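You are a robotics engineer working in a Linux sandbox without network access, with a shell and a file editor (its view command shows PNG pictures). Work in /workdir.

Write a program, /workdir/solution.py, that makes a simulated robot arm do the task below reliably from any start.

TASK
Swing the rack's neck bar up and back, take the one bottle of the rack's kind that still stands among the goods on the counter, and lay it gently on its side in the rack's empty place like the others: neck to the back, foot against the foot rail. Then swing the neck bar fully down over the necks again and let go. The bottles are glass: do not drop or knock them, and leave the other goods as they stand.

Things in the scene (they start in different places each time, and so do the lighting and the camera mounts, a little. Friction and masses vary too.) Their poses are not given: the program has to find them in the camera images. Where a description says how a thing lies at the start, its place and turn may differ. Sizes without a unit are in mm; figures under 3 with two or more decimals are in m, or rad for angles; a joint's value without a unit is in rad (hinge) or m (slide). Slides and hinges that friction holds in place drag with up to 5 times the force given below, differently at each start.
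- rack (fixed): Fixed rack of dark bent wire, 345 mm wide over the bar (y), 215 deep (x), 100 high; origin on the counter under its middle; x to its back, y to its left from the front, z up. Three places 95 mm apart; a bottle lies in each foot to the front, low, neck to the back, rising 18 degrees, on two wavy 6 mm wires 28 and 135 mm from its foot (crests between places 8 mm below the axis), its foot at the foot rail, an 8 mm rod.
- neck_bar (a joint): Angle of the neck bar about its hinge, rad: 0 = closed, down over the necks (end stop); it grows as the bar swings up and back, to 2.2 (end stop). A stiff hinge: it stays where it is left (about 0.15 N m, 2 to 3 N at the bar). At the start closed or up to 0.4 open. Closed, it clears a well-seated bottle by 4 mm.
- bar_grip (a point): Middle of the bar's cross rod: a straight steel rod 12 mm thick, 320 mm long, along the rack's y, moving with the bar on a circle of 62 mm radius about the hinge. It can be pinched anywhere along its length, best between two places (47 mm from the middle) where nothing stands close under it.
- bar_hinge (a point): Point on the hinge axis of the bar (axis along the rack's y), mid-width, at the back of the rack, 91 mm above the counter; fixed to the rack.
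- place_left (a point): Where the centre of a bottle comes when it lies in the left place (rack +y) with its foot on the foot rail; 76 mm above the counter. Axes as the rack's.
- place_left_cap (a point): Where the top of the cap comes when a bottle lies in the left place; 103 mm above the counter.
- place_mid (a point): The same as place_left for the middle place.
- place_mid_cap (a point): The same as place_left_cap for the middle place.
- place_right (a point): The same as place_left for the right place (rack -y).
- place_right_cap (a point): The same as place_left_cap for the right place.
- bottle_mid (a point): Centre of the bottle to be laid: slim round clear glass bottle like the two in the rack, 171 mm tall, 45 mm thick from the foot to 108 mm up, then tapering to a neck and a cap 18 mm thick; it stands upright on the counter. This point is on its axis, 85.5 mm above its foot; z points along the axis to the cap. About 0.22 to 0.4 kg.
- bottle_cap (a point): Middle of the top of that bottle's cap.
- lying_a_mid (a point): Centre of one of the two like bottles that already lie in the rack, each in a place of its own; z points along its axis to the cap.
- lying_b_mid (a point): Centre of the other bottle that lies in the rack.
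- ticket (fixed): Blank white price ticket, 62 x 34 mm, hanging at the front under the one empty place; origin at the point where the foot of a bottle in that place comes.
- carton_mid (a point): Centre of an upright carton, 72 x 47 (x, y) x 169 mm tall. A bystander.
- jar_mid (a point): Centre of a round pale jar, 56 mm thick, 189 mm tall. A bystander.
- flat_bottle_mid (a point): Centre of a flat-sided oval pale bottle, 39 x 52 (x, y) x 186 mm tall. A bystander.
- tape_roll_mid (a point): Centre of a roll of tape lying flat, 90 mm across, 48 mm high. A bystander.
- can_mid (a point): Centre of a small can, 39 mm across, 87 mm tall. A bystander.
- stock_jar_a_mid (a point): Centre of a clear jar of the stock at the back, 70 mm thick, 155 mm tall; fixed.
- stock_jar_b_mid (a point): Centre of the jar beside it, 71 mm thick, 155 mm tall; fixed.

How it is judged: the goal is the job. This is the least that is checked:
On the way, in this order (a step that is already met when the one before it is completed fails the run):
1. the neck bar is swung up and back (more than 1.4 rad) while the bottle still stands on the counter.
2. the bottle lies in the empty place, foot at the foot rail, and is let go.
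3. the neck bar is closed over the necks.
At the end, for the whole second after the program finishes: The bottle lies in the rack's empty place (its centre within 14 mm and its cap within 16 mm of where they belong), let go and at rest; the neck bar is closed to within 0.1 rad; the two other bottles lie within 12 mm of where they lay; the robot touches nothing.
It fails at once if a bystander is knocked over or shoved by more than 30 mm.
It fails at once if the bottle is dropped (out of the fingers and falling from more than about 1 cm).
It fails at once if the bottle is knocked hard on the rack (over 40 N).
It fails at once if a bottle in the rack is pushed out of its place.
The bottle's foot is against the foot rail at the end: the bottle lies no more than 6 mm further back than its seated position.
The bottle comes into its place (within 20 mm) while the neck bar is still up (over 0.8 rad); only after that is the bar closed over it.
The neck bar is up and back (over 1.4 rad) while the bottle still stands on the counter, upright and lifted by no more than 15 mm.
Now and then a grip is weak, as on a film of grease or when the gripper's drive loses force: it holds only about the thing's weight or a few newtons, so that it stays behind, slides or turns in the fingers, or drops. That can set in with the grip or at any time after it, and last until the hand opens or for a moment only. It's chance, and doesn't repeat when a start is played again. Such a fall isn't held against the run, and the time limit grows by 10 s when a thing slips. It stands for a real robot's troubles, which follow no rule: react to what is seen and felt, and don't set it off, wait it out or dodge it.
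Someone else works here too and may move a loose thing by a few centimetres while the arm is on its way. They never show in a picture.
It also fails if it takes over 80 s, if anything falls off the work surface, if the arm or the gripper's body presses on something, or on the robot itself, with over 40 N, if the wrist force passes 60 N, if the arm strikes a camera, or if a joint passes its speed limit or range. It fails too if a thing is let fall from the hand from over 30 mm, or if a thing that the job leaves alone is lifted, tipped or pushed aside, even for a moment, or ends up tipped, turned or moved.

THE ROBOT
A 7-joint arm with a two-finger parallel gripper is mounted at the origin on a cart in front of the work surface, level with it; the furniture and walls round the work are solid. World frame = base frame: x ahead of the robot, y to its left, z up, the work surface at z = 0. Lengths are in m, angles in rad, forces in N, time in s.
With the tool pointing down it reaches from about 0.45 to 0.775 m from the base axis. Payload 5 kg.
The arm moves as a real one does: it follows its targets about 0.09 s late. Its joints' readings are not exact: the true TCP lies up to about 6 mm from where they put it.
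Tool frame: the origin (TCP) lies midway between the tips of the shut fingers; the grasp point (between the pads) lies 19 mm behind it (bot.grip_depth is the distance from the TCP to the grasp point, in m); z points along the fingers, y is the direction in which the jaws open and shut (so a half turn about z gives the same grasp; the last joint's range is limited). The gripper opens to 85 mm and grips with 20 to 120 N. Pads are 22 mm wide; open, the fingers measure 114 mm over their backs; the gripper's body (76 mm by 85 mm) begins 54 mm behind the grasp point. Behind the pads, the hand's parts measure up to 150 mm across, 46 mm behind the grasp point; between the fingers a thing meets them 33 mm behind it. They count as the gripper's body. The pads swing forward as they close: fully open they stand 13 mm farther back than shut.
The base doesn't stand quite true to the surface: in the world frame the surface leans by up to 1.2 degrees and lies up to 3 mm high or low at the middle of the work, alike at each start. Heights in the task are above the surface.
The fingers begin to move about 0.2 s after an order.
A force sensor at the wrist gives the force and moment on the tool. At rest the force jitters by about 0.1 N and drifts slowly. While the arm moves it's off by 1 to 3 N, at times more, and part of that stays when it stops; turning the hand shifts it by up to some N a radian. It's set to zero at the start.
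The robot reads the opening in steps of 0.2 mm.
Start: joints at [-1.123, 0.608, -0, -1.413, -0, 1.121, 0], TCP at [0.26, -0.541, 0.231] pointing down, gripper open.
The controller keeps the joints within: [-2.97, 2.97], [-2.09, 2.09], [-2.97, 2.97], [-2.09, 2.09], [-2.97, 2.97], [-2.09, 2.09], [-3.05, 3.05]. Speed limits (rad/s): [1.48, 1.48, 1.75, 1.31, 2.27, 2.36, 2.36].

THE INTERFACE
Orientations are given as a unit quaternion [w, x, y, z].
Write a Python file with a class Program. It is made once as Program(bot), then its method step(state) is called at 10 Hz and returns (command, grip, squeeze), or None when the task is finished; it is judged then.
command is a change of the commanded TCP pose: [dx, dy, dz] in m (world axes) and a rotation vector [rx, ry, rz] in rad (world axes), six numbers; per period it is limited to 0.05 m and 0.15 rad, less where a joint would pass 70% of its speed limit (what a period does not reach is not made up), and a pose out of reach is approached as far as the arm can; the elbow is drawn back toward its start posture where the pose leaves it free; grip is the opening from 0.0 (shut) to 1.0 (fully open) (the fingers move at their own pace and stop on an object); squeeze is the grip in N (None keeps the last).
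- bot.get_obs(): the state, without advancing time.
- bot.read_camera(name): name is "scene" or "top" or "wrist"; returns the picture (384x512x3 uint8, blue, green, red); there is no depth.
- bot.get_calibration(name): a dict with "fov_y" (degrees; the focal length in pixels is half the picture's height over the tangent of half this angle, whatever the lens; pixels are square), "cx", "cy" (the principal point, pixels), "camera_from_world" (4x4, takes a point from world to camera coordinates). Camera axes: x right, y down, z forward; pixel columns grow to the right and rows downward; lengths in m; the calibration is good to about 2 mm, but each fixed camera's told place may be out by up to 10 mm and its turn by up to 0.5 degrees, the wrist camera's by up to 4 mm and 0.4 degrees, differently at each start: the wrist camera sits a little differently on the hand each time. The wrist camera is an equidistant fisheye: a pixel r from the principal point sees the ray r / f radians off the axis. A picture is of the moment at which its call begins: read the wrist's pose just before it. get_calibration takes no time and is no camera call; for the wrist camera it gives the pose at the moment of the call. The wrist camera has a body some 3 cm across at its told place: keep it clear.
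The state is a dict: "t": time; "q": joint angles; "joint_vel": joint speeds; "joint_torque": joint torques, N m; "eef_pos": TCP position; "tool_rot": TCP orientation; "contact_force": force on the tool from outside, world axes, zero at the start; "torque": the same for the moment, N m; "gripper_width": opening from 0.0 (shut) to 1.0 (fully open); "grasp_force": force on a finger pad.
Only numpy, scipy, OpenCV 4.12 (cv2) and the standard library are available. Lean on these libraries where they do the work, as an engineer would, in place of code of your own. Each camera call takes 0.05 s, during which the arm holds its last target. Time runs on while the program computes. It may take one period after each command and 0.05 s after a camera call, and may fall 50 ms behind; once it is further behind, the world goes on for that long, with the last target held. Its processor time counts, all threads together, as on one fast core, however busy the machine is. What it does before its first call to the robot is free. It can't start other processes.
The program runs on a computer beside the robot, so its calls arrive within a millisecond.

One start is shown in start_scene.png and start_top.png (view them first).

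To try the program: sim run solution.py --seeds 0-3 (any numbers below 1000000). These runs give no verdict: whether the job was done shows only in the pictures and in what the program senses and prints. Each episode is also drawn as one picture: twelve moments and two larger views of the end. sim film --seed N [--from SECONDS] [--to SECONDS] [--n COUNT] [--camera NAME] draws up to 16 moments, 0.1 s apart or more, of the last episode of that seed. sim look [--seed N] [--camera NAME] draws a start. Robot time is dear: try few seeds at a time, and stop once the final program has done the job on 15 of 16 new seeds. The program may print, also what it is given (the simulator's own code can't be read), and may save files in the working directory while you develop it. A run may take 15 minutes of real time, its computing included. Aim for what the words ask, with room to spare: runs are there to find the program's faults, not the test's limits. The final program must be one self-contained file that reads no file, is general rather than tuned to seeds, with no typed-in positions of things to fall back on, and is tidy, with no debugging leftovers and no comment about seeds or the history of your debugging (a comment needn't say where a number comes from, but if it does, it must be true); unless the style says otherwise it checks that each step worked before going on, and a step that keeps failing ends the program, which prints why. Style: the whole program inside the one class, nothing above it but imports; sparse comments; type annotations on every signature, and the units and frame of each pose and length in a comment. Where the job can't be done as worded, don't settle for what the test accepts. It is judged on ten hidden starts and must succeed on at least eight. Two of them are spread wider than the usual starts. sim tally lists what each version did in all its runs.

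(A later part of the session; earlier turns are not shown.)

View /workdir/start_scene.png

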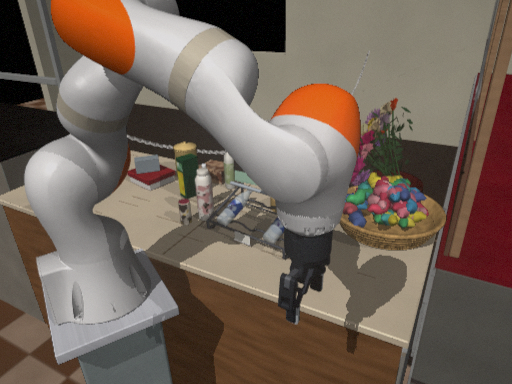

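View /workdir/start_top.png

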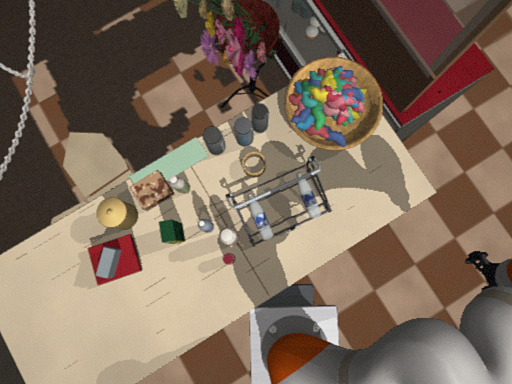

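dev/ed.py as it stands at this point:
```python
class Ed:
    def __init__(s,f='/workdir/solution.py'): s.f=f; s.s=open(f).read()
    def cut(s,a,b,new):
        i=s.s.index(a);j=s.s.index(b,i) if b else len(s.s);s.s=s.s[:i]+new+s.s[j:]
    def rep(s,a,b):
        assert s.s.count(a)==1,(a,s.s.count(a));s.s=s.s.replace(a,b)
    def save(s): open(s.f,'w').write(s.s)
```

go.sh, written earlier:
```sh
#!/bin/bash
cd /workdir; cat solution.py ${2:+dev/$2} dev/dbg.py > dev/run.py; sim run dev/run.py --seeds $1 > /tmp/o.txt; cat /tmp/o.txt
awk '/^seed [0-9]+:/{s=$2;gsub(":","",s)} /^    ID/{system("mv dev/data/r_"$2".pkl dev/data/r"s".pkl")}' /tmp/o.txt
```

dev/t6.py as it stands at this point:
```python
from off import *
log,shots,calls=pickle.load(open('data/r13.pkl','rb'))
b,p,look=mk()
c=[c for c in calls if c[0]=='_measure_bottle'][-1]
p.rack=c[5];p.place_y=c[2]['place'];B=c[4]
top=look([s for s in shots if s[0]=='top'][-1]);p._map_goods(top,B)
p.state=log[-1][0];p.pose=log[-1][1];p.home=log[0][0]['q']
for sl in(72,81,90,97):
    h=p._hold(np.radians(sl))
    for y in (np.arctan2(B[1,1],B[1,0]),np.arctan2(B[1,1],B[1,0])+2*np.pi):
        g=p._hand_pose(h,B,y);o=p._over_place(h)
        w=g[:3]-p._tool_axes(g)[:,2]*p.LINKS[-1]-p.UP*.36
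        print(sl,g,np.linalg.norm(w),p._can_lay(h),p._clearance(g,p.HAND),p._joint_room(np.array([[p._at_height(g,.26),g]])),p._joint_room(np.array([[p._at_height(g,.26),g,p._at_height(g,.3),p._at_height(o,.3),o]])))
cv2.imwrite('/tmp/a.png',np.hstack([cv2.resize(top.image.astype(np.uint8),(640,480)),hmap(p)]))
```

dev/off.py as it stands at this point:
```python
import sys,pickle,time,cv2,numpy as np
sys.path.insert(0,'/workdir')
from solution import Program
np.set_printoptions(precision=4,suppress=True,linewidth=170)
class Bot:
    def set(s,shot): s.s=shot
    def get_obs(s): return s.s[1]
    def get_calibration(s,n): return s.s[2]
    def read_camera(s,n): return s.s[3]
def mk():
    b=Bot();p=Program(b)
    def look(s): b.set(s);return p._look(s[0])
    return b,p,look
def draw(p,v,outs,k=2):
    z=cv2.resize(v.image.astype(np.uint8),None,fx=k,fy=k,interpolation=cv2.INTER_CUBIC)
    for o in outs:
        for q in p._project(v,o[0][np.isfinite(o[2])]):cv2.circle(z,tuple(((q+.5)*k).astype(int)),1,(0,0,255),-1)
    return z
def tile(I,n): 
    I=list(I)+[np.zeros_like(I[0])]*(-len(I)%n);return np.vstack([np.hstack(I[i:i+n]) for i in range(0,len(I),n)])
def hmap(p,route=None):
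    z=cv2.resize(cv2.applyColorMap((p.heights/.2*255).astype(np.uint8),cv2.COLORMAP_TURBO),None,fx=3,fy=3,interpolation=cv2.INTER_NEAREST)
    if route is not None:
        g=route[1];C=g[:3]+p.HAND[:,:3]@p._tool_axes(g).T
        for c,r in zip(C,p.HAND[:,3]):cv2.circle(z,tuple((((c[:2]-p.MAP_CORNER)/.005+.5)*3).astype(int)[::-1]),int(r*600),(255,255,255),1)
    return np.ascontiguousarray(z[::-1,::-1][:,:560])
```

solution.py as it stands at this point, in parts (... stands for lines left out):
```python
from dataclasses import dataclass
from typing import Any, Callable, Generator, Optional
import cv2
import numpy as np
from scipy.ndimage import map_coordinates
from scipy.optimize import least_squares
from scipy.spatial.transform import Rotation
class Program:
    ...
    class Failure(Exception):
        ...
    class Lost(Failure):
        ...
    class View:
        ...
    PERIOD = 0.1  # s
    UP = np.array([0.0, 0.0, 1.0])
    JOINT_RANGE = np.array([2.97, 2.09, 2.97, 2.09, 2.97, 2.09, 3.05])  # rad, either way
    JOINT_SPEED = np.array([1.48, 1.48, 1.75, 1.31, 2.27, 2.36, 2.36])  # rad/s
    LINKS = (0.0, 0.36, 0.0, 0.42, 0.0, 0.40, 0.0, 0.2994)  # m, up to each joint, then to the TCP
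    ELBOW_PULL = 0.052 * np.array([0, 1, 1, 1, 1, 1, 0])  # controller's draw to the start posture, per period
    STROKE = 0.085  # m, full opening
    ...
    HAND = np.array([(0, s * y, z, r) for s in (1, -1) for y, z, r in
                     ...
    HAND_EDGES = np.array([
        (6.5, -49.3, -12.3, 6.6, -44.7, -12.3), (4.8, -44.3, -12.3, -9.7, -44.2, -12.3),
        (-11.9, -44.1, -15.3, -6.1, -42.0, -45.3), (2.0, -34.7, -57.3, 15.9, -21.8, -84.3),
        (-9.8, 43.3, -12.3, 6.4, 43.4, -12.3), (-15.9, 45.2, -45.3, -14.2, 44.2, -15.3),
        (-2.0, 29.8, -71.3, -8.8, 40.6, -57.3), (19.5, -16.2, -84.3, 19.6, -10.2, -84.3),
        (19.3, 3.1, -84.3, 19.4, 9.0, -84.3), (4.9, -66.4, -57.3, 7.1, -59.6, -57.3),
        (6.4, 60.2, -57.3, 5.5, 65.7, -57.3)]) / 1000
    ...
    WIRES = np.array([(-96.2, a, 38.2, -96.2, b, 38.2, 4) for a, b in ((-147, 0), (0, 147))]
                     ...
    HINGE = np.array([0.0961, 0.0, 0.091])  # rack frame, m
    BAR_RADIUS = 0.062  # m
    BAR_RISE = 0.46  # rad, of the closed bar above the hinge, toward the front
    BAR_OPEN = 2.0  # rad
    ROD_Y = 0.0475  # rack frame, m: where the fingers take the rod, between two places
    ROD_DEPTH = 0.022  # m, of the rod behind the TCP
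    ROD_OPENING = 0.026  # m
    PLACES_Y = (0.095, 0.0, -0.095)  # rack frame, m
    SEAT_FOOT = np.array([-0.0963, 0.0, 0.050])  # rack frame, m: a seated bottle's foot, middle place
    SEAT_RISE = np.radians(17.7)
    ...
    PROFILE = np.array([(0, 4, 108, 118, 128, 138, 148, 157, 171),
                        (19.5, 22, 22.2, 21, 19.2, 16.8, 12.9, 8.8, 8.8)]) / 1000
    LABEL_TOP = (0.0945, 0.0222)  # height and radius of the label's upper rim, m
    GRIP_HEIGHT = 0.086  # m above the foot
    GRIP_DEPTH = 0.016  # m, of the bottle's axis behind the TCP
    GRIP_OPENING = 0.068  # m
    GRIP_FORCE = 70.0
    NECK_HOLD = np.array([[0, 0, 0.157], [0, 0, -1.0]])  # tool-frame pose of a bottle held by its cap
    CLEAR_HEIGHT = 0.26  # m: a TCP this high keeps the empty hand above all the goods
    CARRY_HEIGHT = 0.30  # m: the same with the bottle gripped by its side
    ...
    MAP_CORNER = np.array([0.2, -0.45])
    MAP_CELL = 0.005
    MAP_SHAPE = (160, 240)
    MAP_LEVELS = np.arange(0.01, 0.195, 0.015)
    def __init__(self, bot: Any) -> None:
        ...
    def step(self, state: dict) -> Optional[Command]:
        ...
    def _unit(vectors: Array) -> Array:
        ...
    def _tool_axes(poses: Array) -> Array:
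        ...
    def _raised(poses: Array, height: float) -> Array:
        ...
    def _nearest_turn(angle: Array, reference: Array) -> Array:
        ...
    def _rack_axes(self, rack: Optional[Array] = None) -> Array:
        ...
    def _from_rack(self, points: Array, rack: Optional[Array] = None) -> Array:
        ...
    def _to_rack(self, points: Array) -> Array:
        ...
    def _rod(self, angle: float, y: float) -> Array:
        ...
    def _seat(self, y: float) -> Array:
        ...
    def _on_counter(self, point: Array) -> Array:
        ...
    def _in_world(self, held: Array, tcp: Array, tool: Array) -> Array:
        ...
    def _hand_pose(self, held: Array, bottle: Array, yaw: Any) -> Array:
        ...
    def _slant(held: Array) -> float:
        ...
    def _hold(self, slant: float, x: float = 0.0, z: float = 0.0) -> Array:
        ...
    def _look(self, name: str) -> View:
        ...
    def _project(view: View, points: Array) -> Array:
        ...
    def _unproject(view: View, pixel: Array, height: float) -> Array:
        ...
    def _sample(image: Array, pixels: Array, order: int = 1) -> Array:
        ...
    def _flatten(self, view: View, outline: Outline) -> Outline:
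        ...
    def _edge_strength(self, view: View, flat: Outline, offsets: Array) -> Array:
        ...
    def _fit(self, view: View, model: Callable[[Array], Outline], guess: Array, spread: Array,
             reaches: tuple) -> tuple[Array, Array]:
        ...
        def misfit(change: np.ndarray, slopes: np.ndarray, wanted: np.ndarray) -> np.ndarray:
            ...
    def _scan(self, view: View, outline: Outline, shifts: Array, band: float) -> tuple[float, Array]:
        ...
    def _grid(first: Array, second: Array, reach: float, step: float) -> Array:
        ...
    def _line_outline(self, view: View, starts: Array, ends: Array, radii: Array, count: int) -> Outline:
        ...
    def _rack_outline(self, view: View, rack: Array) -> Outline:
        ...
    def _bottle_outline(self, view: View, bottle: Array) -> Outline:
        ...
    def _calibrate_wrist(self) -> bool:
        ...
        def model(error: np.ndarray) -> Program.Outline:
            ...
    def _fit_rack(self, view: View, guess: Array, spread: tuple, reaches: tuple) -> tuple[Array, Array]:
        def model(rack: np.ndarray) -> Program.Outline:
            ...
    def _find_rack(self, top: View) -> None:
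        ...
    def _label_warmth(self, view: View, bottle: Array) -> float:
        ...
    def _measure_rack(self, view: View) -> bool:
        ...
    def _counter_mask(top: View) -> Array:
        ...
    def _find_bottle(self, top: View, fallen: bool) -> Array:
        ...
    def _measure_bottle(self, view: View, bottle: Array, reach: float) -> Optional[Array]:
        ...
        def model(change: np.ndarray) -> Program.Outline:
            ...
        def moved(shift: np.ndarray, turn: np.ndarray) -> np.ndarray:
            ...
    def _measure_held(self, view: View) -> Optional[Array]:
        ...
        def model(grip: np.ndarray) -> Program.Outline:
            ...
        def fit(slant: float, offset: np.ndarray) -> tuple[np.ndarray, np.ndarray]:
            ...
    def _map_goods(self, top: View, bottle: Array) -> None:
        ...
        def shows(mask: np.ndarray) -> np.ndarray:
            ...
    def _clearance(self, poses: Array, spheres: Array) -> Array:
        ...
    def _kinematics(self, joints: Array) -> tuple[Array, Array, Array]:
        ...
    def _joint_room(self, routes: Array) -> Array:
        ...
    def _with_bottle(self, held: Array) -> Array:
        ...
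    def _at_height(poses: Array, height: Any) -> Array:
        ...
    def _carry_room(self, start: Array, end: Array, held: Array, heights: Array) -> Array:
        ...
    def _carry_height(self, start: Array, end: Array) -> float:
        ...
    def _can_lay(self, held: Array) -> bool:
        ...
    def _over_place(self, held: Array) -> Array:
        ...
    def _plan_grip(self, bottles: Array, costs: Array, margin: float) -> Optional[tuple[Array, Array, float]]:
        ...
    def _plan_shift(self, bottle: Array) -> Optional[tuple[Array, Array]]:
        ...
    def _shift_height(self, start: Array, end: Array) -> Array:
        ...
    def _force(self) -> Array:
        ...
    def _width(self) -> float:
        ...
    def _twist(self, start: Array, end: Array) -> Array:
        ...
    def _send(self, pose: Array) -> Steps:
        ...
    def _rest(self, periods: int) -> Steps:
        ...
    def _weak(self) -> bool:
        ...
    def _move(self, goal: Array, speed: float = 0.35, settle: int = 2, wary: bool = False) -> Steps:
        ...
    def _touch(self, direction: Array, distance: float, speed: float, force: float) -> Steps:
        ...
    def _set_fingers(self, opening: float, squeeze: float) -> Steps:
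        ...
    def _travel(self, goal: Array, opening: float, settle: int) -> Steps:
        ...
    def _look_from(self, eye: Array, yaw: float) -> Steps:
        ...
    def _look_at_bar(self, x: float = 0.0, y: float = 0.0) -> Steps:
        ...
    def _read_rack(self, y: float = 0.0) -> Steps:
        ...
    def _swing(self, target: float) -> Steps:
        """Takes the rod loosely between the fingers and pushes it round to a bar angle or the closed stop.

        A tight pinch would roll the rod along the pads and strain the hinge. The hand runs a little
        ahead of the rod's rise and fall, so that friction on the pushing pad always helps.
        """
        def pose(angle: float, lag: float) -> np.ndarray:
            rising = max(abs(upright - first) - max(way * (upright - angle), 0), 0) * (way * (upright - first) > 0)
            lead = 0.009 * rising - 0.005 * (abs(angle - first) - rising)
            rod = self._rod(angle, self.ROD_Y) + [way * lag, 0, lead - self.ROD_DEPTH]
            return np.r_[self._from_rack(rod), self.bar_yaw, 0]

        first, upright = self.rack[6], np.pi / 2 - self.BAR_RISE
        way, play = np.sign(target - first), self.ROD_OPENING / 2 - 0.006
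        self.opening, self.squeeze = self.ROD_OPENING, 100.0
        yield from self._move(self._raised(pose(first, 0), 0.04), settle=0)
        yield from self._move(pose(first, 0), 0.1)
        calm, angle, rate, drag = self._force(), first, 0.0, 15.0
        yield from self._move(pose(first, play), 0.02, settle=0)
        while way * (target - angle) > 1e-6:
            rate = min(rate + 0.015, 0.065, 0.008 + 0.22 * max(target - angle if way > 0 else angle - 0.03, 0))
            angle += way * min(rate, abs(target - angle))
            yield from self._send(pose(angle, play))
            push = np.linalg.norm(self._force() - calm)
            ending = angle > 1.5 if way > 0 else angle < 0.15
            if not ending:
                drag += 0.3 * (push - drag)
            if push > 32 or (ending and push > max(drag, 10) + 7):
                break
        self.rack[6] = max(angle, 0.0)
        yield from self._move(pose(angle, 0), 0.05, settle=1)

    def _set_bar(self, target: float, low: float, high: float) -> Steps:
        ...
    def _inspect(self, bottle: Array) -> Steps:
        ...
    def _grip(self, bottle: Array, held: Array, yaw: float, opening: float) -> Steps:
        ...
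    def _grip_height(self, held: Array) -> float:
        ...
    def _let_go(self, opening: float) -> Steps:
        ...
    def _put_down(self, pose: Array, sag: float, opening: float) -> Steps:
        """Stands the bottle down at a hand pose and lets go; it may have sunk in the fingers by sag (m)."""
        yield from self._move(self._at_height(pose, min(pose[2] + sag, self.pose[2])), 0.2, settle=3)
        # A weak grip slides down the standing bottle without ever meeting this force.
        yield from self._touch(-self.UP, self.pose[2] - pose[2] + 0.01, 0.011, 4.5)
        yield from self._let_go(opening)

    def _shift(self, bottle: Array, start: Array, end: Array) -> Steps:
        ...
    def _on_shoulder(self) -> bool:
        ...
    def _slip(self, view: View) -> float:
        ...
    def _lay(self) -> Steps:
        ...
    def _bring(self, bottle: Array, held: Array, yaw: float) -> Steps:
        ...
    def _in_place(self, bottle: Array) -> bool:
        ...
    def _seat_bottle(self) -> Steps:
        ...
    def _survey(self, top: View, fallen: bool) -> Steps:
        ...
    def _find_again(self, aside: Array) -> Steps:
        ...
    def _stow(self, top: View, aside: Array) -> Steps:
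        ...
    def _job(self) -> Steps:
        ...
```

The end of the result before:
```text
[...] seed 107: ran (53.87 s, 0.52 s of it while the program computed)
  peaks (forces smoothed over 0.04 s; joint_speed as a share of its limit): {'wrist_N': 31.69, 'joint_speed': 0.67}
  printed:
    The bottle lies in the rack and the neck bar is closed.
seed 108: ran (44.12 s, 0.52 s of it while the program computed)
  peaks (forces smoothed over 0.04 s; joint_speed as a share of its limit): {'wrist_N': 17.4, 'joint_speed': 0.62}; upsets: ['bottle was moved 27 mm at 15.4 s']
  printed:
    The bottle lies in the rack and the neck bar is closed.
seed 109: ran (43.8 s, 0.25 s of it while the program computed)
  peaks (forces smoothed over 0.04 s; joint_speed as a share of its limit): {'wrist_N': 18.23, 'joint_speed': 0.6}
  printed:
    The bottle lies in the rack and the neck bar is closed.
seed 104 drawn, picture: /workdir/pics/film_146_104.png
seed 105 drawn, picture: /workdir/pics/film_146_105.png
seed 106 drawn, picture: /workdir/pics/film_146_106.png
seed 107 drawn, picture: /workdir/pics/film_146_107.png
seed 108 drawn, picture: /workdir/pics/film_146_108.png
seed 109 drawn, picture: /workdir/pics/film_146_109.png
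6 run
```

```bash
cd /workdir/dev; ./go.sh 105-107 | grep -v "calibrate\|_measure_rack\|_measure_held"; cat > pk.py <<'E'
import pickle,sys,numpy as np
for k in sys.argv[1:]:
    log=pickle.load(open(f'data/r{k}.pkl','rb'))[0];print('==',k)
    for st,pose,op,tag in log:
        if np.linalg.norm(st['contact_force'])>12:print('%.1f'%st['t'],(pose[:3]*1e3).round(1),st['contact_force'].round(1),'w%.1f g%.0f'%(st['gripper_width']*85,st['grasp_force']),tag)
E
python3 pk.py 105 106 107
```

```text
seed 105: ran (52.69 s, 0.44 s of it while the program computed)
  peaks (forces smoothed over 0.04 s; joint_speed as a share of its limit): {'wrist_N': 32.25, 'joint_speed': 0.68}; upsets: ['bottle was moved 29 mm at 15.4 s']
  printed:
    4.0-9.8 _swing
    11.4 _find_bottle [[0.4829 0.2733 0.0007] [0.     0.     1.    ]]
    13.2 _measure_bottle (([ 0.4799,  0.2737, -0.    ]), ([-2.9,  0.4, -0.7]), np.int64(0))
    13.2 _plan_grip (([ 0.4799,  0.2737, -0.    ]), 48, 78, (0))
    15.7 _measure_bottle (([ 0.5029,  0.2929, -0.0013]), ([23. , 19.2, -1.3]), np.int64(0))
    13.2-15.7 _bring
    15.7 _plan_grip None
    15.7 _plan_grip (([0.44  , 0.27  , 0.0002]), 48, 92, (0))
    15.7 _plan_shift (([0.5029, 0.2929, 0.1557, 1.5746, 0.    ]), ([0.44  , 0.27  , 0.1572, 1.5746, 0.    ]))
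    18.5 _measure_bottle (([0.5034, 0.2916, 0.0003]), ([ 0.5, -1.3,  1.6]), np.int64(0))
    19.9 _measure_bottle (([0.5033, 0.2923, 0.0016]), ([-0.1,  0.7,  1.3]), np.int64(0))
    20.6 _measure_bottle (([0.503 , 0.2925, 0.0097]), ([-0.4,  0.9,  1.4]), np.int64(0))
    22.3 _touch [-0. -0. -1.] True went 11.0 [-2.9376 -1.8771 24.3572]
    21.7-24.1 _put_down
    15.7-24.1 _shift
    24.1 _plan_grip (([ 0.44  ,  0.27  , -0.0007]), 48, 100, (0))
    26.8 _measure_bottle (([ 0.4396,  0.2706, -0.0009]), ([-0.4,  0.6, -0.1]), np.int64(0))
    27.7 _measure_bottle (([ 0.4399,  0.2706, -0.0006]), ([0.3, 0. , 0.3]), np.int64(0))
    refit 0
    36.0 _touch [-0. -0. -1.] True went 3.5 [-2.4083 -2.7622  2.2965]
    37.3 _touch [-0.94   -0.1363 -0.3127] True went 6.4 [6.2547 1.0596 0.2653]
    38.5 _touch [-0. -0. -1.] True went 1.2 [7.4135 0.3942 0.1373]
    24.1-39.4 _bring
    42.3 _measure_bottle (([ 0.4383, -0.1276,  0.0555]), ([1. , 1.2, 3.5]), np.int64(0))
    42.3-49.5 _swing
    The bottle lies in the rack and the neck bar is closed.
    ID 0.14776
seed 106: ran (41.7 s, 0.45 s of it while the program computed)
  peaks (forces smoothed over 0.04 s; joint_speed as a share of its limit): {'wrist_N': 25.37, 'joint_speed': 0.64}
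  printed:
    3.9-9.8 _swing
    11.4 _find_bottle [[0.4716 0.1952 0.0015] [0.     0.     1.    ]]
    13.2 _measure_bottle (([0.4709, 0.197 , 0.0013]), ([-0.8,  1.8, -0.2]), np.int64(0))
    13.2 _plan_grip (([0.4709, 0.197 , 0.0013]), 48, 91, (0))
    16.0 _measure_bottle (([0.4708, 0.1948, 0.0018]), ([-0.1, -2.2,  0.5]), np.int64(0))
    16.9 _measure_bottle (([0.4716, 0.1947, 0.0015]), ([ 0.8, -0.1, -0.3]), np.int64(0))
    refit 0
    25.5 _touch [-0. -0. -1.] True went 2.8 [-1.7995 -2.1416 -1.5178]
    26.7 _touch [-0.9476  0.0754 -0.3104] True went 6.4 [ 2.1027 -0.2001 -0.2285]
    27.9 _touch [-0. -0. -1.] True went 1.2 [ 3.3745 -0.2401 -0.2342]
    13.2-28.8 _bring
    31.7 _measure_bottle (([ 0.4156, -0.0625,  0.0546]), ([1. , 0.5, 2. ]), np.int64(0))
    31.7-38.5 _swing
    The bottle lies in the rack and the neck bar is closed.
    ID 0.06475
seed 107: ran (53.93 s, 0.47 s of it while the program computed)
  peaks (forces smoothed over 0.04 s; joint_speed as a share of its limit): {'wrist_N': 31.69, 'joint_speed': 0.67}
  printed:
    3.9-7.6 _swing
    9.2-14.0 _swing
    15.6 _find_bottle [[0.3574 0.258  0.0004] [0.     0.     1.    ]]
    17.7 _measure_bottle (([ 0.3567,  0.2589, -0.001 ]), ([-0.7,  0.9, -1.4]), np.int64(0))
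    17.7 _plan_grip None
    17.7 _plan_grip (([ 0.38  ,  0.45  , -0.0001]), 48, -22, (0))
    17.7 _plan_shift (([0.3567, 0.2589, 0.156 , 0.9769, 0.    ]), ([0.38  , 0.45  , 0.1569, 0.9769, 0.    ]))
    19.2 _measure_bottle (([ 0.3569,  0.2579, -0.0018]), ([ 0.3, -1. , -0.8]), np.int64(0))
    20.5 _measure_bottle (([ 0.3571,  0.2581, -0.0015]), ([0.2, 0.2, 0.3]), np.int64(0))
    21.3 _measure_bottle (([0.357 , 0.2581, 0.0063]), ([0.1, 0.2, 0.1]), np.int64(0))
    23.7 _touch [-0. -0. -1.] True went 9.9 [-0.9189 -0.9663 19.5981]
    23.1-25.4 _put_down
    17.7-25.4 _shift
    25.4 _plan_grip (([ 0.38  ,  0.45  , -0.0017]), 48, -18, (0))
    28.9 _measure_bottle (([ 0.3808,  0.4511, -0.0025]), ([ 0.8,  1.1, -0.8]), np.int64(0))
    29.9 _measure_bottle (([ 0.3806,  0.4511, -0.0018]), ([-0.2,  0.1,  0.7]), np.int64(0))
    refit 0
    37.8 _touch [-0. -0. -1.] True went 2.8 [-1.1818  3.7373 -1.3939]
    39.0 _touch [-0.9503 -0.0025 -0.3112] True went 8.0 [8.4943 0.2798 1.9596]
    40.4 _touch [-0. -0. -1.] True went 1.2 [10.2186  0.3842  2.8493]
    25.4-41.3 _bring
    44.2 _measure_bottle (([0.4254, 0.1216, 0.0512]), ([ 0.5, -0.7, -0.3]), np.int64(0))
    44.2-50.9 _swing
    The bottle lies in the rack and the neck bar is closed.
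    ID 0.11052
seed 105 drawn, picture: /workdir/pics/film_149_105.png
seed 106 drawn, picture: /workdir/pics/film_149_106.png
seed 107 drawn, picture: /workdir/pics/film_149_107.png
3 run
== 105
6.7 [586.4  37.1 130.2] [-11.8  -2.7   1.8] w26.1 g6 _swing
6.8 [590.1  37.6 132.4] [-12.3  -2.    3.4] w26.1 g6 _swing
6.9 [593.8  38.2 134.4] [-13.   -2.4   4.1] w26.1 g6 _swing
7.0 [597.6  38.8 136.2] [-12.2  -2.5   5.1] w26.1 g6 _swing
7.1 [601.5  39.3 137.7] [-12.   -2.1   6.5] w26.1 g6 _swing
7.2 [605.4  39.9 138.9] [-10.9  -2.7   6.4] w26.1 g5 _swing
7.3 [609.4  40.5 139.9] [-10.6  -2.3   6.1] w26.1 g5 _swing
7.6 [621.3  42.2 139.3] [-9.7 -1.9  9.6] w26.1 g4 _swing
23.4 [440.  270.  156.3] [-3.6 -1.8 29.7] w14.5 g72 _shift/_put_down/_touch
23.5 [440.  270.  156.3] [-2.9 -1.9 24.4] w14.5 g71 _shift/_put_down/_set_fingers
23.6 [440.  270.  156.3] [-1.8 -1.5 12. ] w14.5 g69 _shift/_put_down/_set_fingers
23.7 [440.  270.  156.3] [-1.8 -1.7 12.1] w14.5 g69 _shift/_put_down/_set_fingers
48.8 [543.5  30.9  97.4] [8.5 0.4 9.3] w26.1 g4 _swing
48.9 [543.3  30.9  97. ] [ 9.7  0.5 10.4] w26.1 g5 _swing
49.0 [543.1  30.8  96.5] [10.7  0.6 12. ] w26.1 g6 _swing
49.1 [545.4  31.2  96.5] [12.   0.8 13.1] w26.1 g6 _swing/_move
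== 106
6.6 [584.1 -29.7 127.8] [-13.6   0.8   2.4] w26.1 g7 _swing
6.7 [587.5 -30.  130.4] [-15.5   1.1   6. ] w26.1 g8 _swing
6.8 [591.1 -30.3 132.7] [-16.2   1.4   9. ] w26.1 g8 _swing
6.9 [594.8 -30.5 134.9] [-17.4   1.4  12.6] w26.1 g9 _swing
7.0 [598.6 -30.8 136.7] [-17.3   1.9  15.6] w26.1 g9 _swing
7.1 [602.5 -31.1 138.4] [-17.4   1.4  18.2] w26.1 g9 _swing
7.2 [606.5 -31.4 139.7] [-13.1   0.8  13.8] w26.1 g7 _swing
7.3 [610.4 -31.8 140.9] [-11.8   1.5  12. ] w26.1 g6 _swing
7.4 [614.4 -32.1 141.7] [-10.2   1.7  10.6] w26.1 g5 _swing
7.5 [618.4 -32.4 141.8] [-8.4  1.2  9. ] w26.1 g4 _swing
18.2 [471.5 206.6  76.8] [ 2.4 -4.2 14.2] w41.4 g69 _bring/_grip/_set_fingers
37.9 [546.8 -25.7  99.3] [ 8.5 -1.6  9.2] w26.1 g4 _swing
38.0 [546.6 -25.7  98.8] [ 9.8 -1.3 10.6] w26.1 g5 _swing
38.0 [546.4 -25.6  98.4] [11.1 -1.6 11.9] w26.1 g6 _swing
38.1 [548.7 -25.8  98.4] [12.5 -1.7 13.6] w26.1 g6 _swing/_move
== 107
6.4 [583.6  74.7 119.6] [-12.3   1.6  -3.4] w26.1 g6 _swing
6.5 [586.7  74.7 122.8] [-14.2   1.3  -1. ] w26.1 g7 _swing
6.6 [589.9  74.7 125.7] [-16.4   1.7   2.2] w26.1 g8 _swing
6.7 [593.4  74.7 128.4] [-18.8   2.3   5.1] w26.1 g10 _swing
6.8 [596.9  74.8 130.9] [-20.7   2.1   9.7] w26.1 g11 _swing
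6.9 [600.6  74.8 133.1] [-22.    1.8  13.5] w26.1 g11 _swing
7.0 [604.3  74.8 135.1] [-22.7   1.4  16.9] w26.1 g12 _swing
7.1 [608.2  74.8 136.9] [-22.8   2.1  20.5] w26.1 g12 _swing
7.2 [605.9  74.8 136.9] [-22.    2.1  23.2] w26.1 g11 _swing/_move
7.3 [602.2  74.8 136.9] [-13.8   2.1  11.9] w26.1 g7 _swing/_move
11.9 [633.   76.6 135.2] [-10.    0.4   9.6] w26.1 g5 _swing
12.0 [636.9  76.6 134.2] [-10.2   0.3   8.6] w26.1 g5 _swing
12.1 [640.9  76.6 132.9] [-9.6  0.6  7.5] w26.1 g5 _swing
24.7 [380.  450.  155.3] [-0.9 -0.4 23.9] w14.5 g70 _shift/_put_down/_touch
24.8 [380.  450.  155.3] [-0.9 -1.  19.6] w14.5 g70 _shift/_put_down/_set_fingers
31.0 [391.9 447.4  73.5] [-4.5  0.6 12.1] w42.0 g69 _bring/_grip/_set_fingers
47.9 [592.2  75.4 137.6] [9.2 0.8 7.7] w26.1 g4 _swing
50.2 [553.9  75.2  99.9] [9.2 0.9 8. ] w26.1 g5 _swing
50.3 [553.7  75.2  99.4] [10.8  0.7  9.3] w26.1 g5 _swing
50.4 [553.5  75.2  98.9] [12.   0.7 10.8] w26.1 g6 _swing
50.5 [555.9  75.2  99. ] [13.   0.6 11.9] w26.1 g7 _swing/_move
```

```bash
cd /workdir/dev && cat > /tmp/e.py <<'E'
import sys; sys.path.insert(0,'/workdir/dev')
from ed import Ed
e=Ed()
e.rep("self.pose[2] - pose[2] + 0.01, 0.011, 4.5)","self.pose[2] - pose[2] + 0.01, np.clip(sag / 6, 0.005, 0.008), 3.5)")
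e.rep("calm, angle, rate, drag = self._force(), first, 0.0, 15.0","calm, angle, rate, drag, lift = self._force(), first, 0.0, 15.0, 0.0")
e.rep('''            yield from self._send(pose(angle, play))
            push = np.linalg.norm(self._force() - calm)
''','''            yield from self._send(self._raised(pose(angle, play), lift))
            push = np.linalg.norm(self._force() - calm)
            if way * (upright - angle) > 0:
                lift = min(lift + 6e-5 * max(self._force()[2] - calm[2], 0), 0.004)
''')
e.rep("yield from self._move(pose(angle, 0), 0.05, settle=1)","yield from self._move(self._raised(pose(angle, 0), lift), 0.05, settle=1)")
e.rep('''        ahead of the rod's rise and fall, so that friction on the pushing pad always helps.
''','''        ahead of the rod's rise and fall, so that friction on the pushing pad helps, and gives way
        upward when the rising rod is felt to drag on the pad.
''')
e.save()
E
python3 /tmp/e.py; awk 'length>120' ../solution.py; ./go.sh 106-107 | grep  "seed\|peaks\|_swing\|touch\|bottle lies\|Stopp"; python3 pk.py 106 107
```

```text
seed 106: ran (41.67 s, 0.52 s of it while the program computed)
  peaks (forces smoothed over 0.04 s; joint_speed as a share of its limit): {'wrist_N': 16.65, 'joint_speed': 0.64}
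    3.9-9.8 _swing
    25.6 _touch [-0. -0. -1.] True went 3.5 [-2.6338 -3.9135 -0.2978]
    26.9 _touch [-0.9475  0.0756 -0.3108] True went 6.4 [ 3.0893 -0.3097  0.1653]
    28.1 _touch [-0. -0. -1.] True went 1.2 [ 4.0638 -0.6095  0.1537]
    31.9-38.6 _swing
    The bottle lies in the rack and the neck bar is closed.
seed 107: ran (50.96 s, 0.56 s of it while the program computed)
  peaks (forces smoothed over 0.04 s; joint_speed as a share of its limit): {'wrist_N': 20.32, 'joint_speed': 0.67}
    3.9-9.9 _swing
    19.6 _touch [-0. -0. -1.] True went 9.5 [0.0465 0.3858 6.4355]
    34.6 _touch [-0. -0. -1.] True went 2.8 [-0.9332  3.4889 -1.5626]
    35.8 _touch [-0.9503 -0.0038 -0.3113] True went 7.2 [ 2.8407  0.4828 -2.2864]
    37.1 _touch [-0. -0. -1.] True went 1.8 [ 5.4173  0.526  -0.6361]
    41.0-47.8 _swing
    The bottle lies in the rack and the neck bar is closed.
seed 106 drawn, picture: /workdir/pics/film_151_106.png
seed 107 drawn, picture: /workdir/pics/film_151_107.png
== 106
6.6 [584.1 -29.7 127.9] [-13.5   0.8   2.4] w26.1 g7 _swing
6.7 [587.5 -30.  130.8] [-14.9   1.1   5.4] w26.1 g7 _swing
6.8 [591.1 -30.3 133.5] [-13.6   1.2   5.8] w26.1 g7 _swing
6.9 [594.8 -30.5 135.9] [-11.5   0.8   4.5] w26.1 g6 _swing
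18.2 [471.5 206.6  77. ] [ 2.4 -4.  14.4] w41.4 g69 _bring/_grip/_set_fingers
38.0 [546.7 -25.7  99.5] [ 8.8 -1.2  9.8] w26.1 g5 _swing
38.1 [546.5 -25.7  99. ] [10.2 -1.6 11.2] w26.1 g5 _swing
38.2 [548.8 -25.9  99. ] [11.4 -2.  12.8] w26.1 g6 _swing/_move
== 107
6.4 [583.5  74.6 119.6] [-12.3   1.7  -3.1] w26.1 g6 _swing
6.5 [586.6  74.6 122.7] [-14.7   1.5  -0.8] w26.1 g7 _swing
6.6 [589.9  74.7 125.8] [-17.4   1.5   2.3] w26.1 g9 _swing
6.7 [593.3  74.7 128.8] [-18.8   2.6   5.1] w26.1 g10 _swing
6.8 [596.9  74.7 131.7] [-18.8   2.    6.8] w26.1 g10 _swing
6.9 [600.5  74.7 134.4] [-16.2   2.    6.7] w26.1 g8 _swing
7.0 [604.3  74.7 136.5] [-12.7   1.5   2.3] w26.1 g7 _swing
7.7 [632.1  74.9 141.6] [-10.3   3.1   8.7] w26.1 g5 _swing
7.8 [636.1  74.9 140.7] [-9.4  1.7  8.9] w26.1 g5 _swing
27.9 [391.9 447.4  73.5] [-4.1  1.1 12. ] w42.0 g69 _bring/_grip/_set_fingers
43.1 [654.   75.6 115.9] [12.4  1.1 -2.6] w26.1 g6 _swing
43.2 [651.9  75.6 118.2] [12.2  1.4 -2.5] w26.1 g6 _swing
44.7 [595.9  75.5 138. ] [ 9.6 -0.2  8. ] w26.1 g4 _swing
47.1 [554.1  75.3  99.2] [9.1 0.7 7.9] w26.1 g4 _swing
47.2 [553.9  75.3  98.7] [10.   0.7  9.4] w26.1 g5 _swing
47.3 [553.7  75.3  98.2] [11.6  0.4 10.2] w26.1 g6 _swing
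47.4 [556.   75.3  98.2] [12.8  0.6 12. ] w26.1 g6 _swing/_move
```

```bash
cd /workdir; sim run solution.py --seeds 200-207 | grep -v drawn
```

```text
seed 200: ran (42.06 s, 0.51 s of it while the program computed)
  peaks (forces smoothed over 0.04 s; joint_speed as a share of its limit): {'wrist_N': 18.42, 'joint_speed': 0.68}
  printed:
    The bottle lies in the rack and the neck bar is closed.
seed 201: ran (15.76 s, 0.56 s of it while the program computed)
  peaks (forces smoothed over 0.04 s; joint_speed as a share of its limit): {'wrist_N': 9.35, 'joint_speed': 0.57}
  printed:
    Stopped at 14.0 s: no grip on the bottle is both in reach and clear of the other goods
seed 202: ran (55.05 s, 0.45 s of it while the program computed)
  peaks (forces smoothed over 0.04 s; joint_speed as a share of its limit): {'wrist_N': 18.67, 'joint_speed': 0.65}
  printed:
    The bottle lies in the rack and the neck bar is closed.
seed 203: ran (46.43 s, 0.47 s of it while the program computed)
  peaks (forces smoothed over 0.04 s; joint_speed as a share of its limit): {'wrist_N': 25.14, 'joint_speed': 0.66}; upsets: ['bottle was moved 23 mm at 17.2 s']
  printed:
    The bottle lies in the rack and the neck bar is closed.
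seed 204: ran (51.24 s, 0.64 s of it while the program computed)
  peaks (forces smoothed over 0.04 s; joint_speed as a share of its limit): {'wrist_N': 18.02, 'joint_speed': 0.68}
  printed:
    The bottle lies in the rack and the neck bar is closed.
seed 205: ran (53.79 s, 0.64 s of it while the program computed)
  peaks (forces smoothed over 0.04 s; joint_speed as a share of its limit): {'wrist_N': 18.33, 'joint_speed': 0.69}; upsets: ['bottle was moved 21 mm at 14.9 s']
  printed:
    The bottle lies in the rack and the neck bar is closed.
seed 206: ran (50.98 s, 0.38 s of it while the program computed)
  peaks (forces smoothed over 0.04 s; joint_speed as a share of its limit): {'wrist_N': 17.83, 'joint_speed': 0.67}; upsets: ['bottle was moved 22 mm at 17.5 s']
  printed:
    The bottle lies in the rack and the neck bar is closed.
seed 207: ran (45.21 s, 0.36 s of it while the program computed)
  peaks (forces smoothed over 0.04 s; joint_speed as a share of its limit): {'wrist_N': 17.22, 'joint_speed': 0.64}; upsets: ['bottle was moved 16 mm at 12.8 s']
  printed:
    The bottle lies in the rack and the neck bar is closed.
8 run
```

```bash
cd /workdir/dev; ./go.sh 201,203 | grep -v "calib\|_held"; python3 pk.py 203; sed -i 's/^from solution import Program/from solution import Program\n_m=Program._map_goods/' off.py; cat > t6.py <<'E'
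from off import *
k=sys.argv[1]
log,shots,calls=pickle.load(open(f'data/r{k}.pkl','rb'))
b,p,look=mk()
c=[c for c in calls if c[0]=='_measure_bottle'][0]
p.rack=c[5];p.place_y=c[2]['place'];B=c[4];R=[c for c in calls if c[0]=='_find_bottle'][0][4]
b0,p0,l0=mk();p0._find_rack(l0(shots[0]));p.top_shift[:2]=p.rack[:2]-p0.rack[:2]
top=look(shots[0]);top.eye[:2]+=B[0,:2]-R[0,:2];p._map_goods(top,B)
p.heights=((p.gaps==0)*p.MAP_LEVELS).max(2)
p.state=log[-1][0];p.pose=log[-1][1];p.home=log[0][0]['q']
w=look(shots[c[1]]);
if __name__=='__main__':cv2.imwrite('/tmp/a.png',np.hstack([cv2.resize(top.image.astype(np.uint8),(640,480)),hmap(p),cv2.resize(w.image.astype(np.uint8),(640,480))]))
E
python3 t6.py 201
```

View /tmp/a.png

```text
seed 201: ran (15.72 s, 0.53 s of it while the program computed)
  peaks (forces smoothed over 0.04 s; joint_speed as a share of its limit): {'wrist_N': 9.41, 'joint_speed': 0.57}
  printed:
    4.1 _measure_rack (True, ([ 0.5165, -0.155 ,  0.0012,  0.2014, -0.0131, -0.0103,  0.0833]), (0))
    4.1-10.1 _swing
    11.7 _measure_rack (True, ([ 0.517 , -0.1546,  0.0019,  0.1998, -0.015 , -0.0052,  1.9662]), (0))
    11.7 _find_bottle [[ 0.3573  0.2657 -0.0016] [ 0.      0.      1.    ]]
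    14.0 _measure_bottle (([ 0.3556,  0.2678, -0.0022]), ([-1.8,  2.2, -0.6]), np.int64(0))
    14.0 _plan_grip None
    14.0 _plan_grip None
    14.0 _plan_shift None
    14.0 _plan_grip None
    Stopped at 14.0 s: no grip on the bottle is both in reach and clear of the other goods
    ID 0.07788
seed 203: ran (46.43 s, 0.38 s of it while the program computed)
  peaks (forces smoothed over 0.04 s; joint_speed as a share of its limit): {'wrist_N': 25.56, 'joint_speed': 0.67}; upsets: ['bottle was moved 23 mm at 17.1 s']
  printed:
    3.9 _measure_rack (True, ([ 0.4972, -0.0963,  0.0005,  0.0244, -0.0132, -0.0077,  0.0167]), (0))
    3.9-10.0 _swing
    11.6 _measure_rack (True, ([ 0.4974, -0.0955,  0.0021,  0.0248, -0.0119, -0.0038,  1.9401]), (0))
    11.6 _find_bottle [[0.472  0.306  0.0003] [0.     0.     1.    ]]
    13.6 _measure_bottle (([0.4754, 0.3073, 0.    ]), ([ 3.4,  1.3, -0.3]), np.int64(0))
    13.6 _plan_grip (([0.4754, 0.3073, 0.    ]), 48, -59, (0))
    17.0 _measure_bottle (([0.477 , 0.3088, 0.0011]), ([1.6, 1.5, 1.1]), np.int64(0))
    17.9 _measure_bottle (([0.4663, 0.3291, 0.0006]), ([-10.7,  20.2,  -0.5]), np.int64(0))
    13.6-17.9 _bring
    17.9 _plan_grip (([0.4663, 0.3291, 0.0006]), 48, -53, (0))
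    20.0 _measure_bottle (([0.466 , 0.3285, 0.0006]), ([-0.3, -0.5,  0. ]), np.int64(0))
    20.9 _measure_bottle (([0.4661, 0.329 , 0.0006]), ([ 0.1,  0.5, -0.1]), np.int64(0))
    refit 0
    30.0 _touch [-0. -0. -1.] True went 2.8 [-3.2431 -4.0731 -0.0531]
    31.2 _touch [-0.9491 -0.0246 -0.314 ] True went 7.2 [6.6805 0.8037 1.2551]
    32.5 _touch [-0. -0. -1.] True went 1.2 [7.7493 0.5334 1.08  ]
    17.9-33.4 _bring
    36.3 _measure_rack (True, ([ 0.4974, -0.0958,  0.0019,  0.026 , -0.009 , -0.0052,  1.933 ]), (0))
    36.3 _measure_bottle (([ 0.4031, -0.1934,  0.052 ]), ([-0. , -0.4,  0.5]), np.int64(0))
    36.3-43.3 _swing
    45.1 _measure_rack (True, ([ 0.4974, -0.0954,  0.0005,  0.0239, -0.0115, -0.0053, -0.0006]), (0))
    The bottle lies in the rack and the neck bar is closed.
    ID 0.10106
seed 201 drawn, picture: /workdir/pics/film_161_201.png
seed 203 drawn, picture: /workdir/pics/film_161_203.png
2 run
== 203
6.4 [552.5 -46.5 115. ] [-11.7   0.1  -4.5] w26.1 g6 _swing
6.5 [555.3 -46.4 118.4] [-14.9  -0.5  -2.5] w26.1 g8 _swing
6.6 [558.3 -46.3 121.8] [-18.7   0.2   1.1] w26.1 g9 _swing
6.7 [561.5 -46.2 125.1] [-22.1  -0.    4.9] w26.1 g11 _swing
6.8 [564.8 -46.1 128.5] [-23.8   0.7   7.8] w26.1 g12 _swing
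6.9 [568.2 -46.  131.7] [-24.    0.6   9.7] w26.1 g12 _swing
7.0 [571.8 -45.9 134.6] [-20.5   0.6   8.8] w26.1 g10 _swing
7.1 [575.5 -45.8 137.1] [-15.8   0.5   5.4] w26.1 g8 _swing
7.9 [607.2 -45.  143.3] [-10.    0.2   9.6] w26.1 g5 _swing
8.0 [611.1 -44.9 142.3] [-9.3  0.   8.2] w26.1 g5 _swing
40.0 [569.4 -45.7 137.8] [9.4 1.2 7.8] w26.1 g4 _swing
40.1 [565.5 -45.8 136.3] [9.  0.8 8.2] w26.1 g4 _swing
42.6 [527.8 -47.   97.9] [9.9 0.9 8.6] w26.1 g5 _swing
42.7 [527.6 -47.   97.4] [11.1  1.1  9.9] w26.1 g5 _swing
42.8 [527.4 -47.   96.9] [12.5  1.2 10.9] w26.1 g6 _swing
42.9 [529.7 -46.9  96.9] [13.6  1.4 12.4] w26.1 g7 _swing/_move
```

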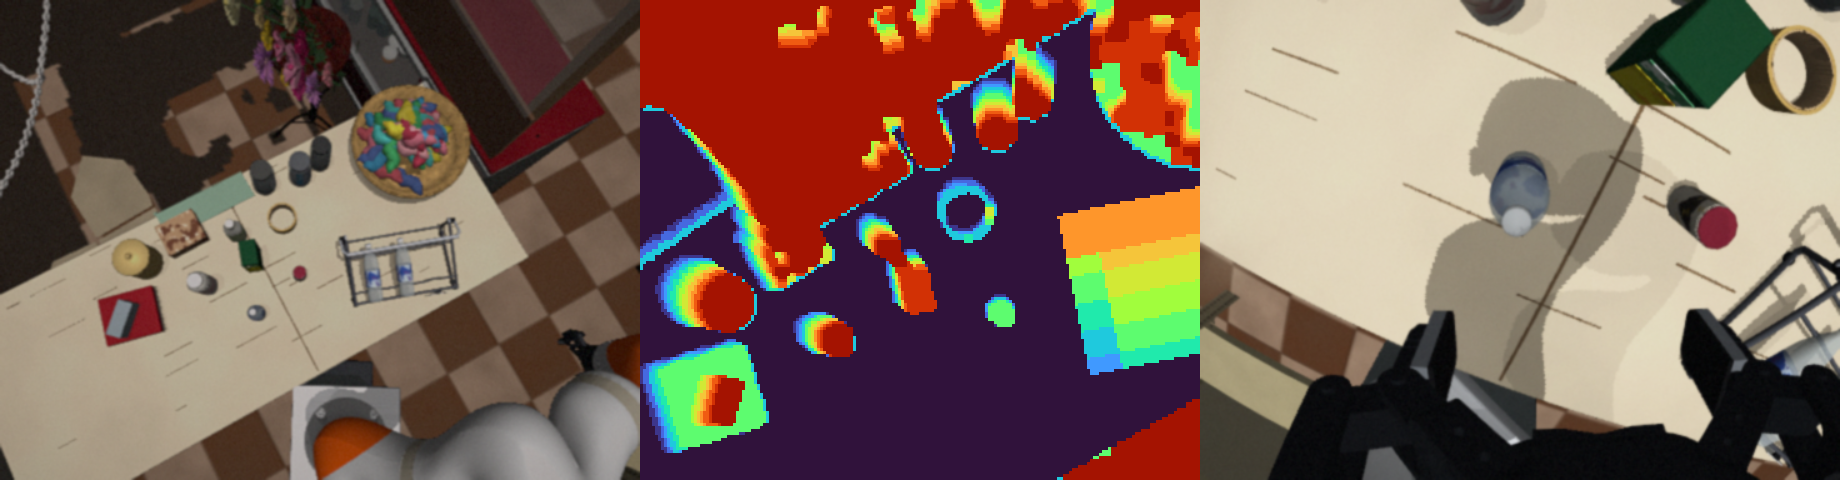

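```bash
cd /workdir/dev; cat > t8.py <<'E'
from t6 import *
print(p.place_y,p._seat(p.place_y))
def sim(route):
    self=p;routes=route[None]
    joints=np.tile(self.state["q"],(1,1));last=self.pose[None]
    from scipy.spatial.transform import Rotation
    for goal in np.swapaxes(routes,0,1):
        count=int(np.median(np.max(abs(goal-last)/[0.02,0.02,0.02,0.06,0.06],axis=1)))+6;mx=np.zeros(7)
        for poses in np.linspace(last,goal,count+1)[1:]:
            point,tool,jacobian=self._kinematics(joints)
            error=np.hstack([poses[:,:3]-point,Rotation.from_matrix(self._tool_axes(poses)@np.swapaxes(tool,1,2)).as_rotvec()])
            pull=(self.ELBOW_PULL*(self.home-joints))[...,None];across=np.swapaxes(jacobian,1,2)
            joints=joints+(pull+across@np.linalg.solve(jacobian@across+1e-5*np.eye(6),error[...,None]-jacobian@pull))[...,0]
            mx=np.maximum(mx,abs(joints[0]))
        print('  ',goal[0].round(2),joints[0].round(2),(p.JOINT_RANGE-mx).round(2));last=goal
for spot in (B,np.array([[.38,.45,0],[0,0,1]])):
  for sl,y in((48,-.4),(48,2.2),(63,-.5)):
    h=p._hold(np.radians(sl));g=p._hand_pose(h,spot,y);o=p._over_place(h);print(sl,y,p._can_lay(h),p._clearance(g,p.HAND))
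    sim(np.array([p._at_height(g,.26),g,p._at_height(g,.3),p._at_height(o,.3),p._raised(o,-.11)]))
E
python3 t8.py 201
```

```text
-0.095 [[ 0.4407 -0.2667  0.0509]
 [ 0.9288  0.1897  0.3183]]
48 -0.4 True 0.07399998325109482
   [ 0.37  0.26  0.26 -0.4   0.84] [ 1.12  0.3   0.02 -2.13 -1.06  1.03  2.27] [ 1.85  1.79  2.94 -0.15  1.91  1.06  0.78]
   [ 0.37  0.26  0.07 -0.4   0.84] [ 1.26  0.77 -0.14 -2.14 -1.33  0.77  2.8 ] [ 1.71  1.32  2.83 -0.07  1.64  1.08  0.25]
   [ 0.37  0.26  0.3  -0.4   0.84] [ 1.27  0.22 -0.14 -2.1  -0.98  1.06  2.13] [ 1.7   1.35  2.83 -0.07  1.66  1.03  0.29]
   [ 0.51 -0.25  0.3   0.2  -0.41] [-0.13  0.77 -0.42 -1.08  0.03  1.67 -0.69] [ 1.74  1.32  2.35 -0.13  2.    0.42  0.98]
   [ 0.51 -0.25  0.06  0.2  -0.41] [-0.22  1.02 -0.23 -1.22 -0.03  1.26 -0.56] [2.75 1.07 2.57 0.86 2.94 0.45 2.37]
48 2.2 True 0.031968991756439205
   [0.35 0.28 0.26 2.2  0.84] [ 0.04  0.49  0.2  -1.83  0.7   1.29 -2.33] [2.41 1.6  2.77 0.03 2.25 0.8  0.72]
   [0.35 0.28 0.07 2.2  0.84] [ 0.01  0.88  0.24 -1.84  0.7   0.97 -2.56] [2.93 1.21 2.73 0.23 2.27 0.82 0.49]
   [0.35 0.28 0.3  2.2  0.84] [-0.04  0.44  0.3  -1.8   0.66  1.34 -2.24] [2.93 1.24 2.67 0.23 2.28 0.75 0.51]
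   [ 0.51 -0.25  0.3   0.2  -0.41] [-0.23  0.75 -0.23 -1.08 -0.08  1.67 -0.62] [2.74 1.34 2.69 0.12 2.31 0.42 0.82]
   [ 0.51 -0.25  0.06  0.2  -0.41] [-0.26  1.01 -0.15 -1.22 -0.09  1.26 -0.52] [2.71 1.08 2.75 0.86 2.88 0.45 2.44]
63 -0.5 True 0.07098447996377945
   [ 0.37  0.26  0.26 -0.5   1.1 ] [ 1.2   0.48  0.05 -2.09 -1.18  1.28  2.56] [ 1.77  1.61  2.86 -0.22  1.7   0.81  0.49]
   [ 0.37  0.26  0.08 -0.5   1.1 ] [ 1.35  0.95 -0.13 -2.02 -1.25  1.04  2.92] [ 1.62  1.14  2.84 -0.    1.72  0.82  0.13]
   [ 0.37  0.26  0.3  -0.5   1.1 ] [ 1.45  0.4  -0.24 -2.07 -1.09  1.23  2.41] [ 1.52  1.17  2.73 -0.    1.74  0.86  0.16]
   [ 0.52 -0.25  0.3   0.2  -0.15] [-0.03  0.65 -0.63 -1.29  0.27  1.42 -0.83] [ 1.54  1.44  1.96 -0.25  1.81  0.67  0.67]
   [ 0.52 -0.25  0.06  0.2  -0.15] [-0.22  0.89 -0.29 -1.46  0.17  0.95 -0.73] [2.75 1.2  2.37 0.63 2.71 0.7  2.23]
48 -0.4 True 0.018984496861696246
   [ 0.39  0.45  0.26 -0.4   0.84] [ 1.45  0.64 -0.31 -1.6  -0.76  1.09  2.02] [1.52 1.45 2.66 0.09 2.19 1.   1.03]
   [ 0.39  0.45  0.08 -0.4   0.84] [ 1.49  0.98 -0.36 -1.61 -0.75  0.84  2.25] [1.48 1.11 2.61 0.46 2.21 1.01 0.8 ]
   [ 0.39  0.45  0.3  -0.4   0.84] [ 1.51  0.6  -0.39 -1.57 -0.7   1.13  1.92] [1.46 1.14 2.58 0.46 2.22 0.96 0.82]
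   [ 0.51 -0.25  0.3   0.2  -0.41] [-0.18  0.76 -0.32 -1.08 -0.03  1.67 -0.65] [1.48 1.33 2.54 0.09 2.27 0.42 1.15]
   [ 0.51 -0.25  0.06  0.2  -0.41] [-0.24  1.02 -0.18 -1.22 -0.06  1.26 -0.54] [2.73 1.07 2.66 0.86 2.91 0.45 2.41]
48 2.2 True -0.04100000011175871
   [0.37 0.46 0.26 2.2  0.84] [ 0.21  0.69  0.43 -1.55  0.65  1.11 -1.98] [2.41 1.4  2.54 0.15 2.31 0.98 1.07]
   [0.37 0.46 0.08 2.2  0.84] [ 0.22  1.01  0.42 -1.56  0.64  0.87 -2.21] [2.75 1.08 2.54 0.51 2.32 1.   0.84]
   [0.37 0.46 0.3  2.2  0.84] [ 0.21  0.63  0.44 -1.53  0.64  1.17 -1.92] [2.75 1.11 2.53 0.51 2.33 0.92 0.86]
   [ 0.51 -0.25  0.3   0.2  -0.41] [-0.21  0.75 -0.26 -1.08 -0.06  1.67 -0.63] [2.76 1.34 2.55 0.18 2.32 0.42 1.14]
   [ 0.51 -0.25  0.06  0.2  -0.41] [-0.26  1.01 -0.16 -1.22 -0.08  1.26 -0.53] [2.71 1.08 2.72 0.86 2.89 0.45 2.43]
63 -0.5 True 0.013106703049297064
   [ 0.39  0.44  0.26 -0.5   1.1 ] [ 1.51  0.8  -0.32 -1.52 -0.89  1.29  2.22] [1.46 1.29 2.65 0.01 1.96 0.8  0.83]
   [ 0.39  0.44  0.08 -0.5   1.1 ] [ 1.55  1.14 -0.37 -1.46 -0.82  1.1   2.41] [1.42 0.95 2.6  0.56 2.08 0.82 0.64]
   [ 0.39  0.44  0.3  -0.5   1.1 ] [ 1.61  0.76 -0.47 -1.51 -0.8   1.28  2.11] [1.36 0.97 2.5  0.56 2.16 0.81 0.65]
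   [ 0.52 -0.25  0.3   0.2  -0.15] [-0.13  0.61 -0.45 -1.29  0.16  1.4  -0.76] [ 1.36  1.38  2.31 -0.06  2.07  0.69  0.94]
   [ 0.52 -0.25  0.06  0.2  -0.15] [-0.27  0.88 -0.22 -1.46  0.1   0.94 -0.68] [2.7  1.21 2.53 0.63 2.81 0.72 2.3 ]
```

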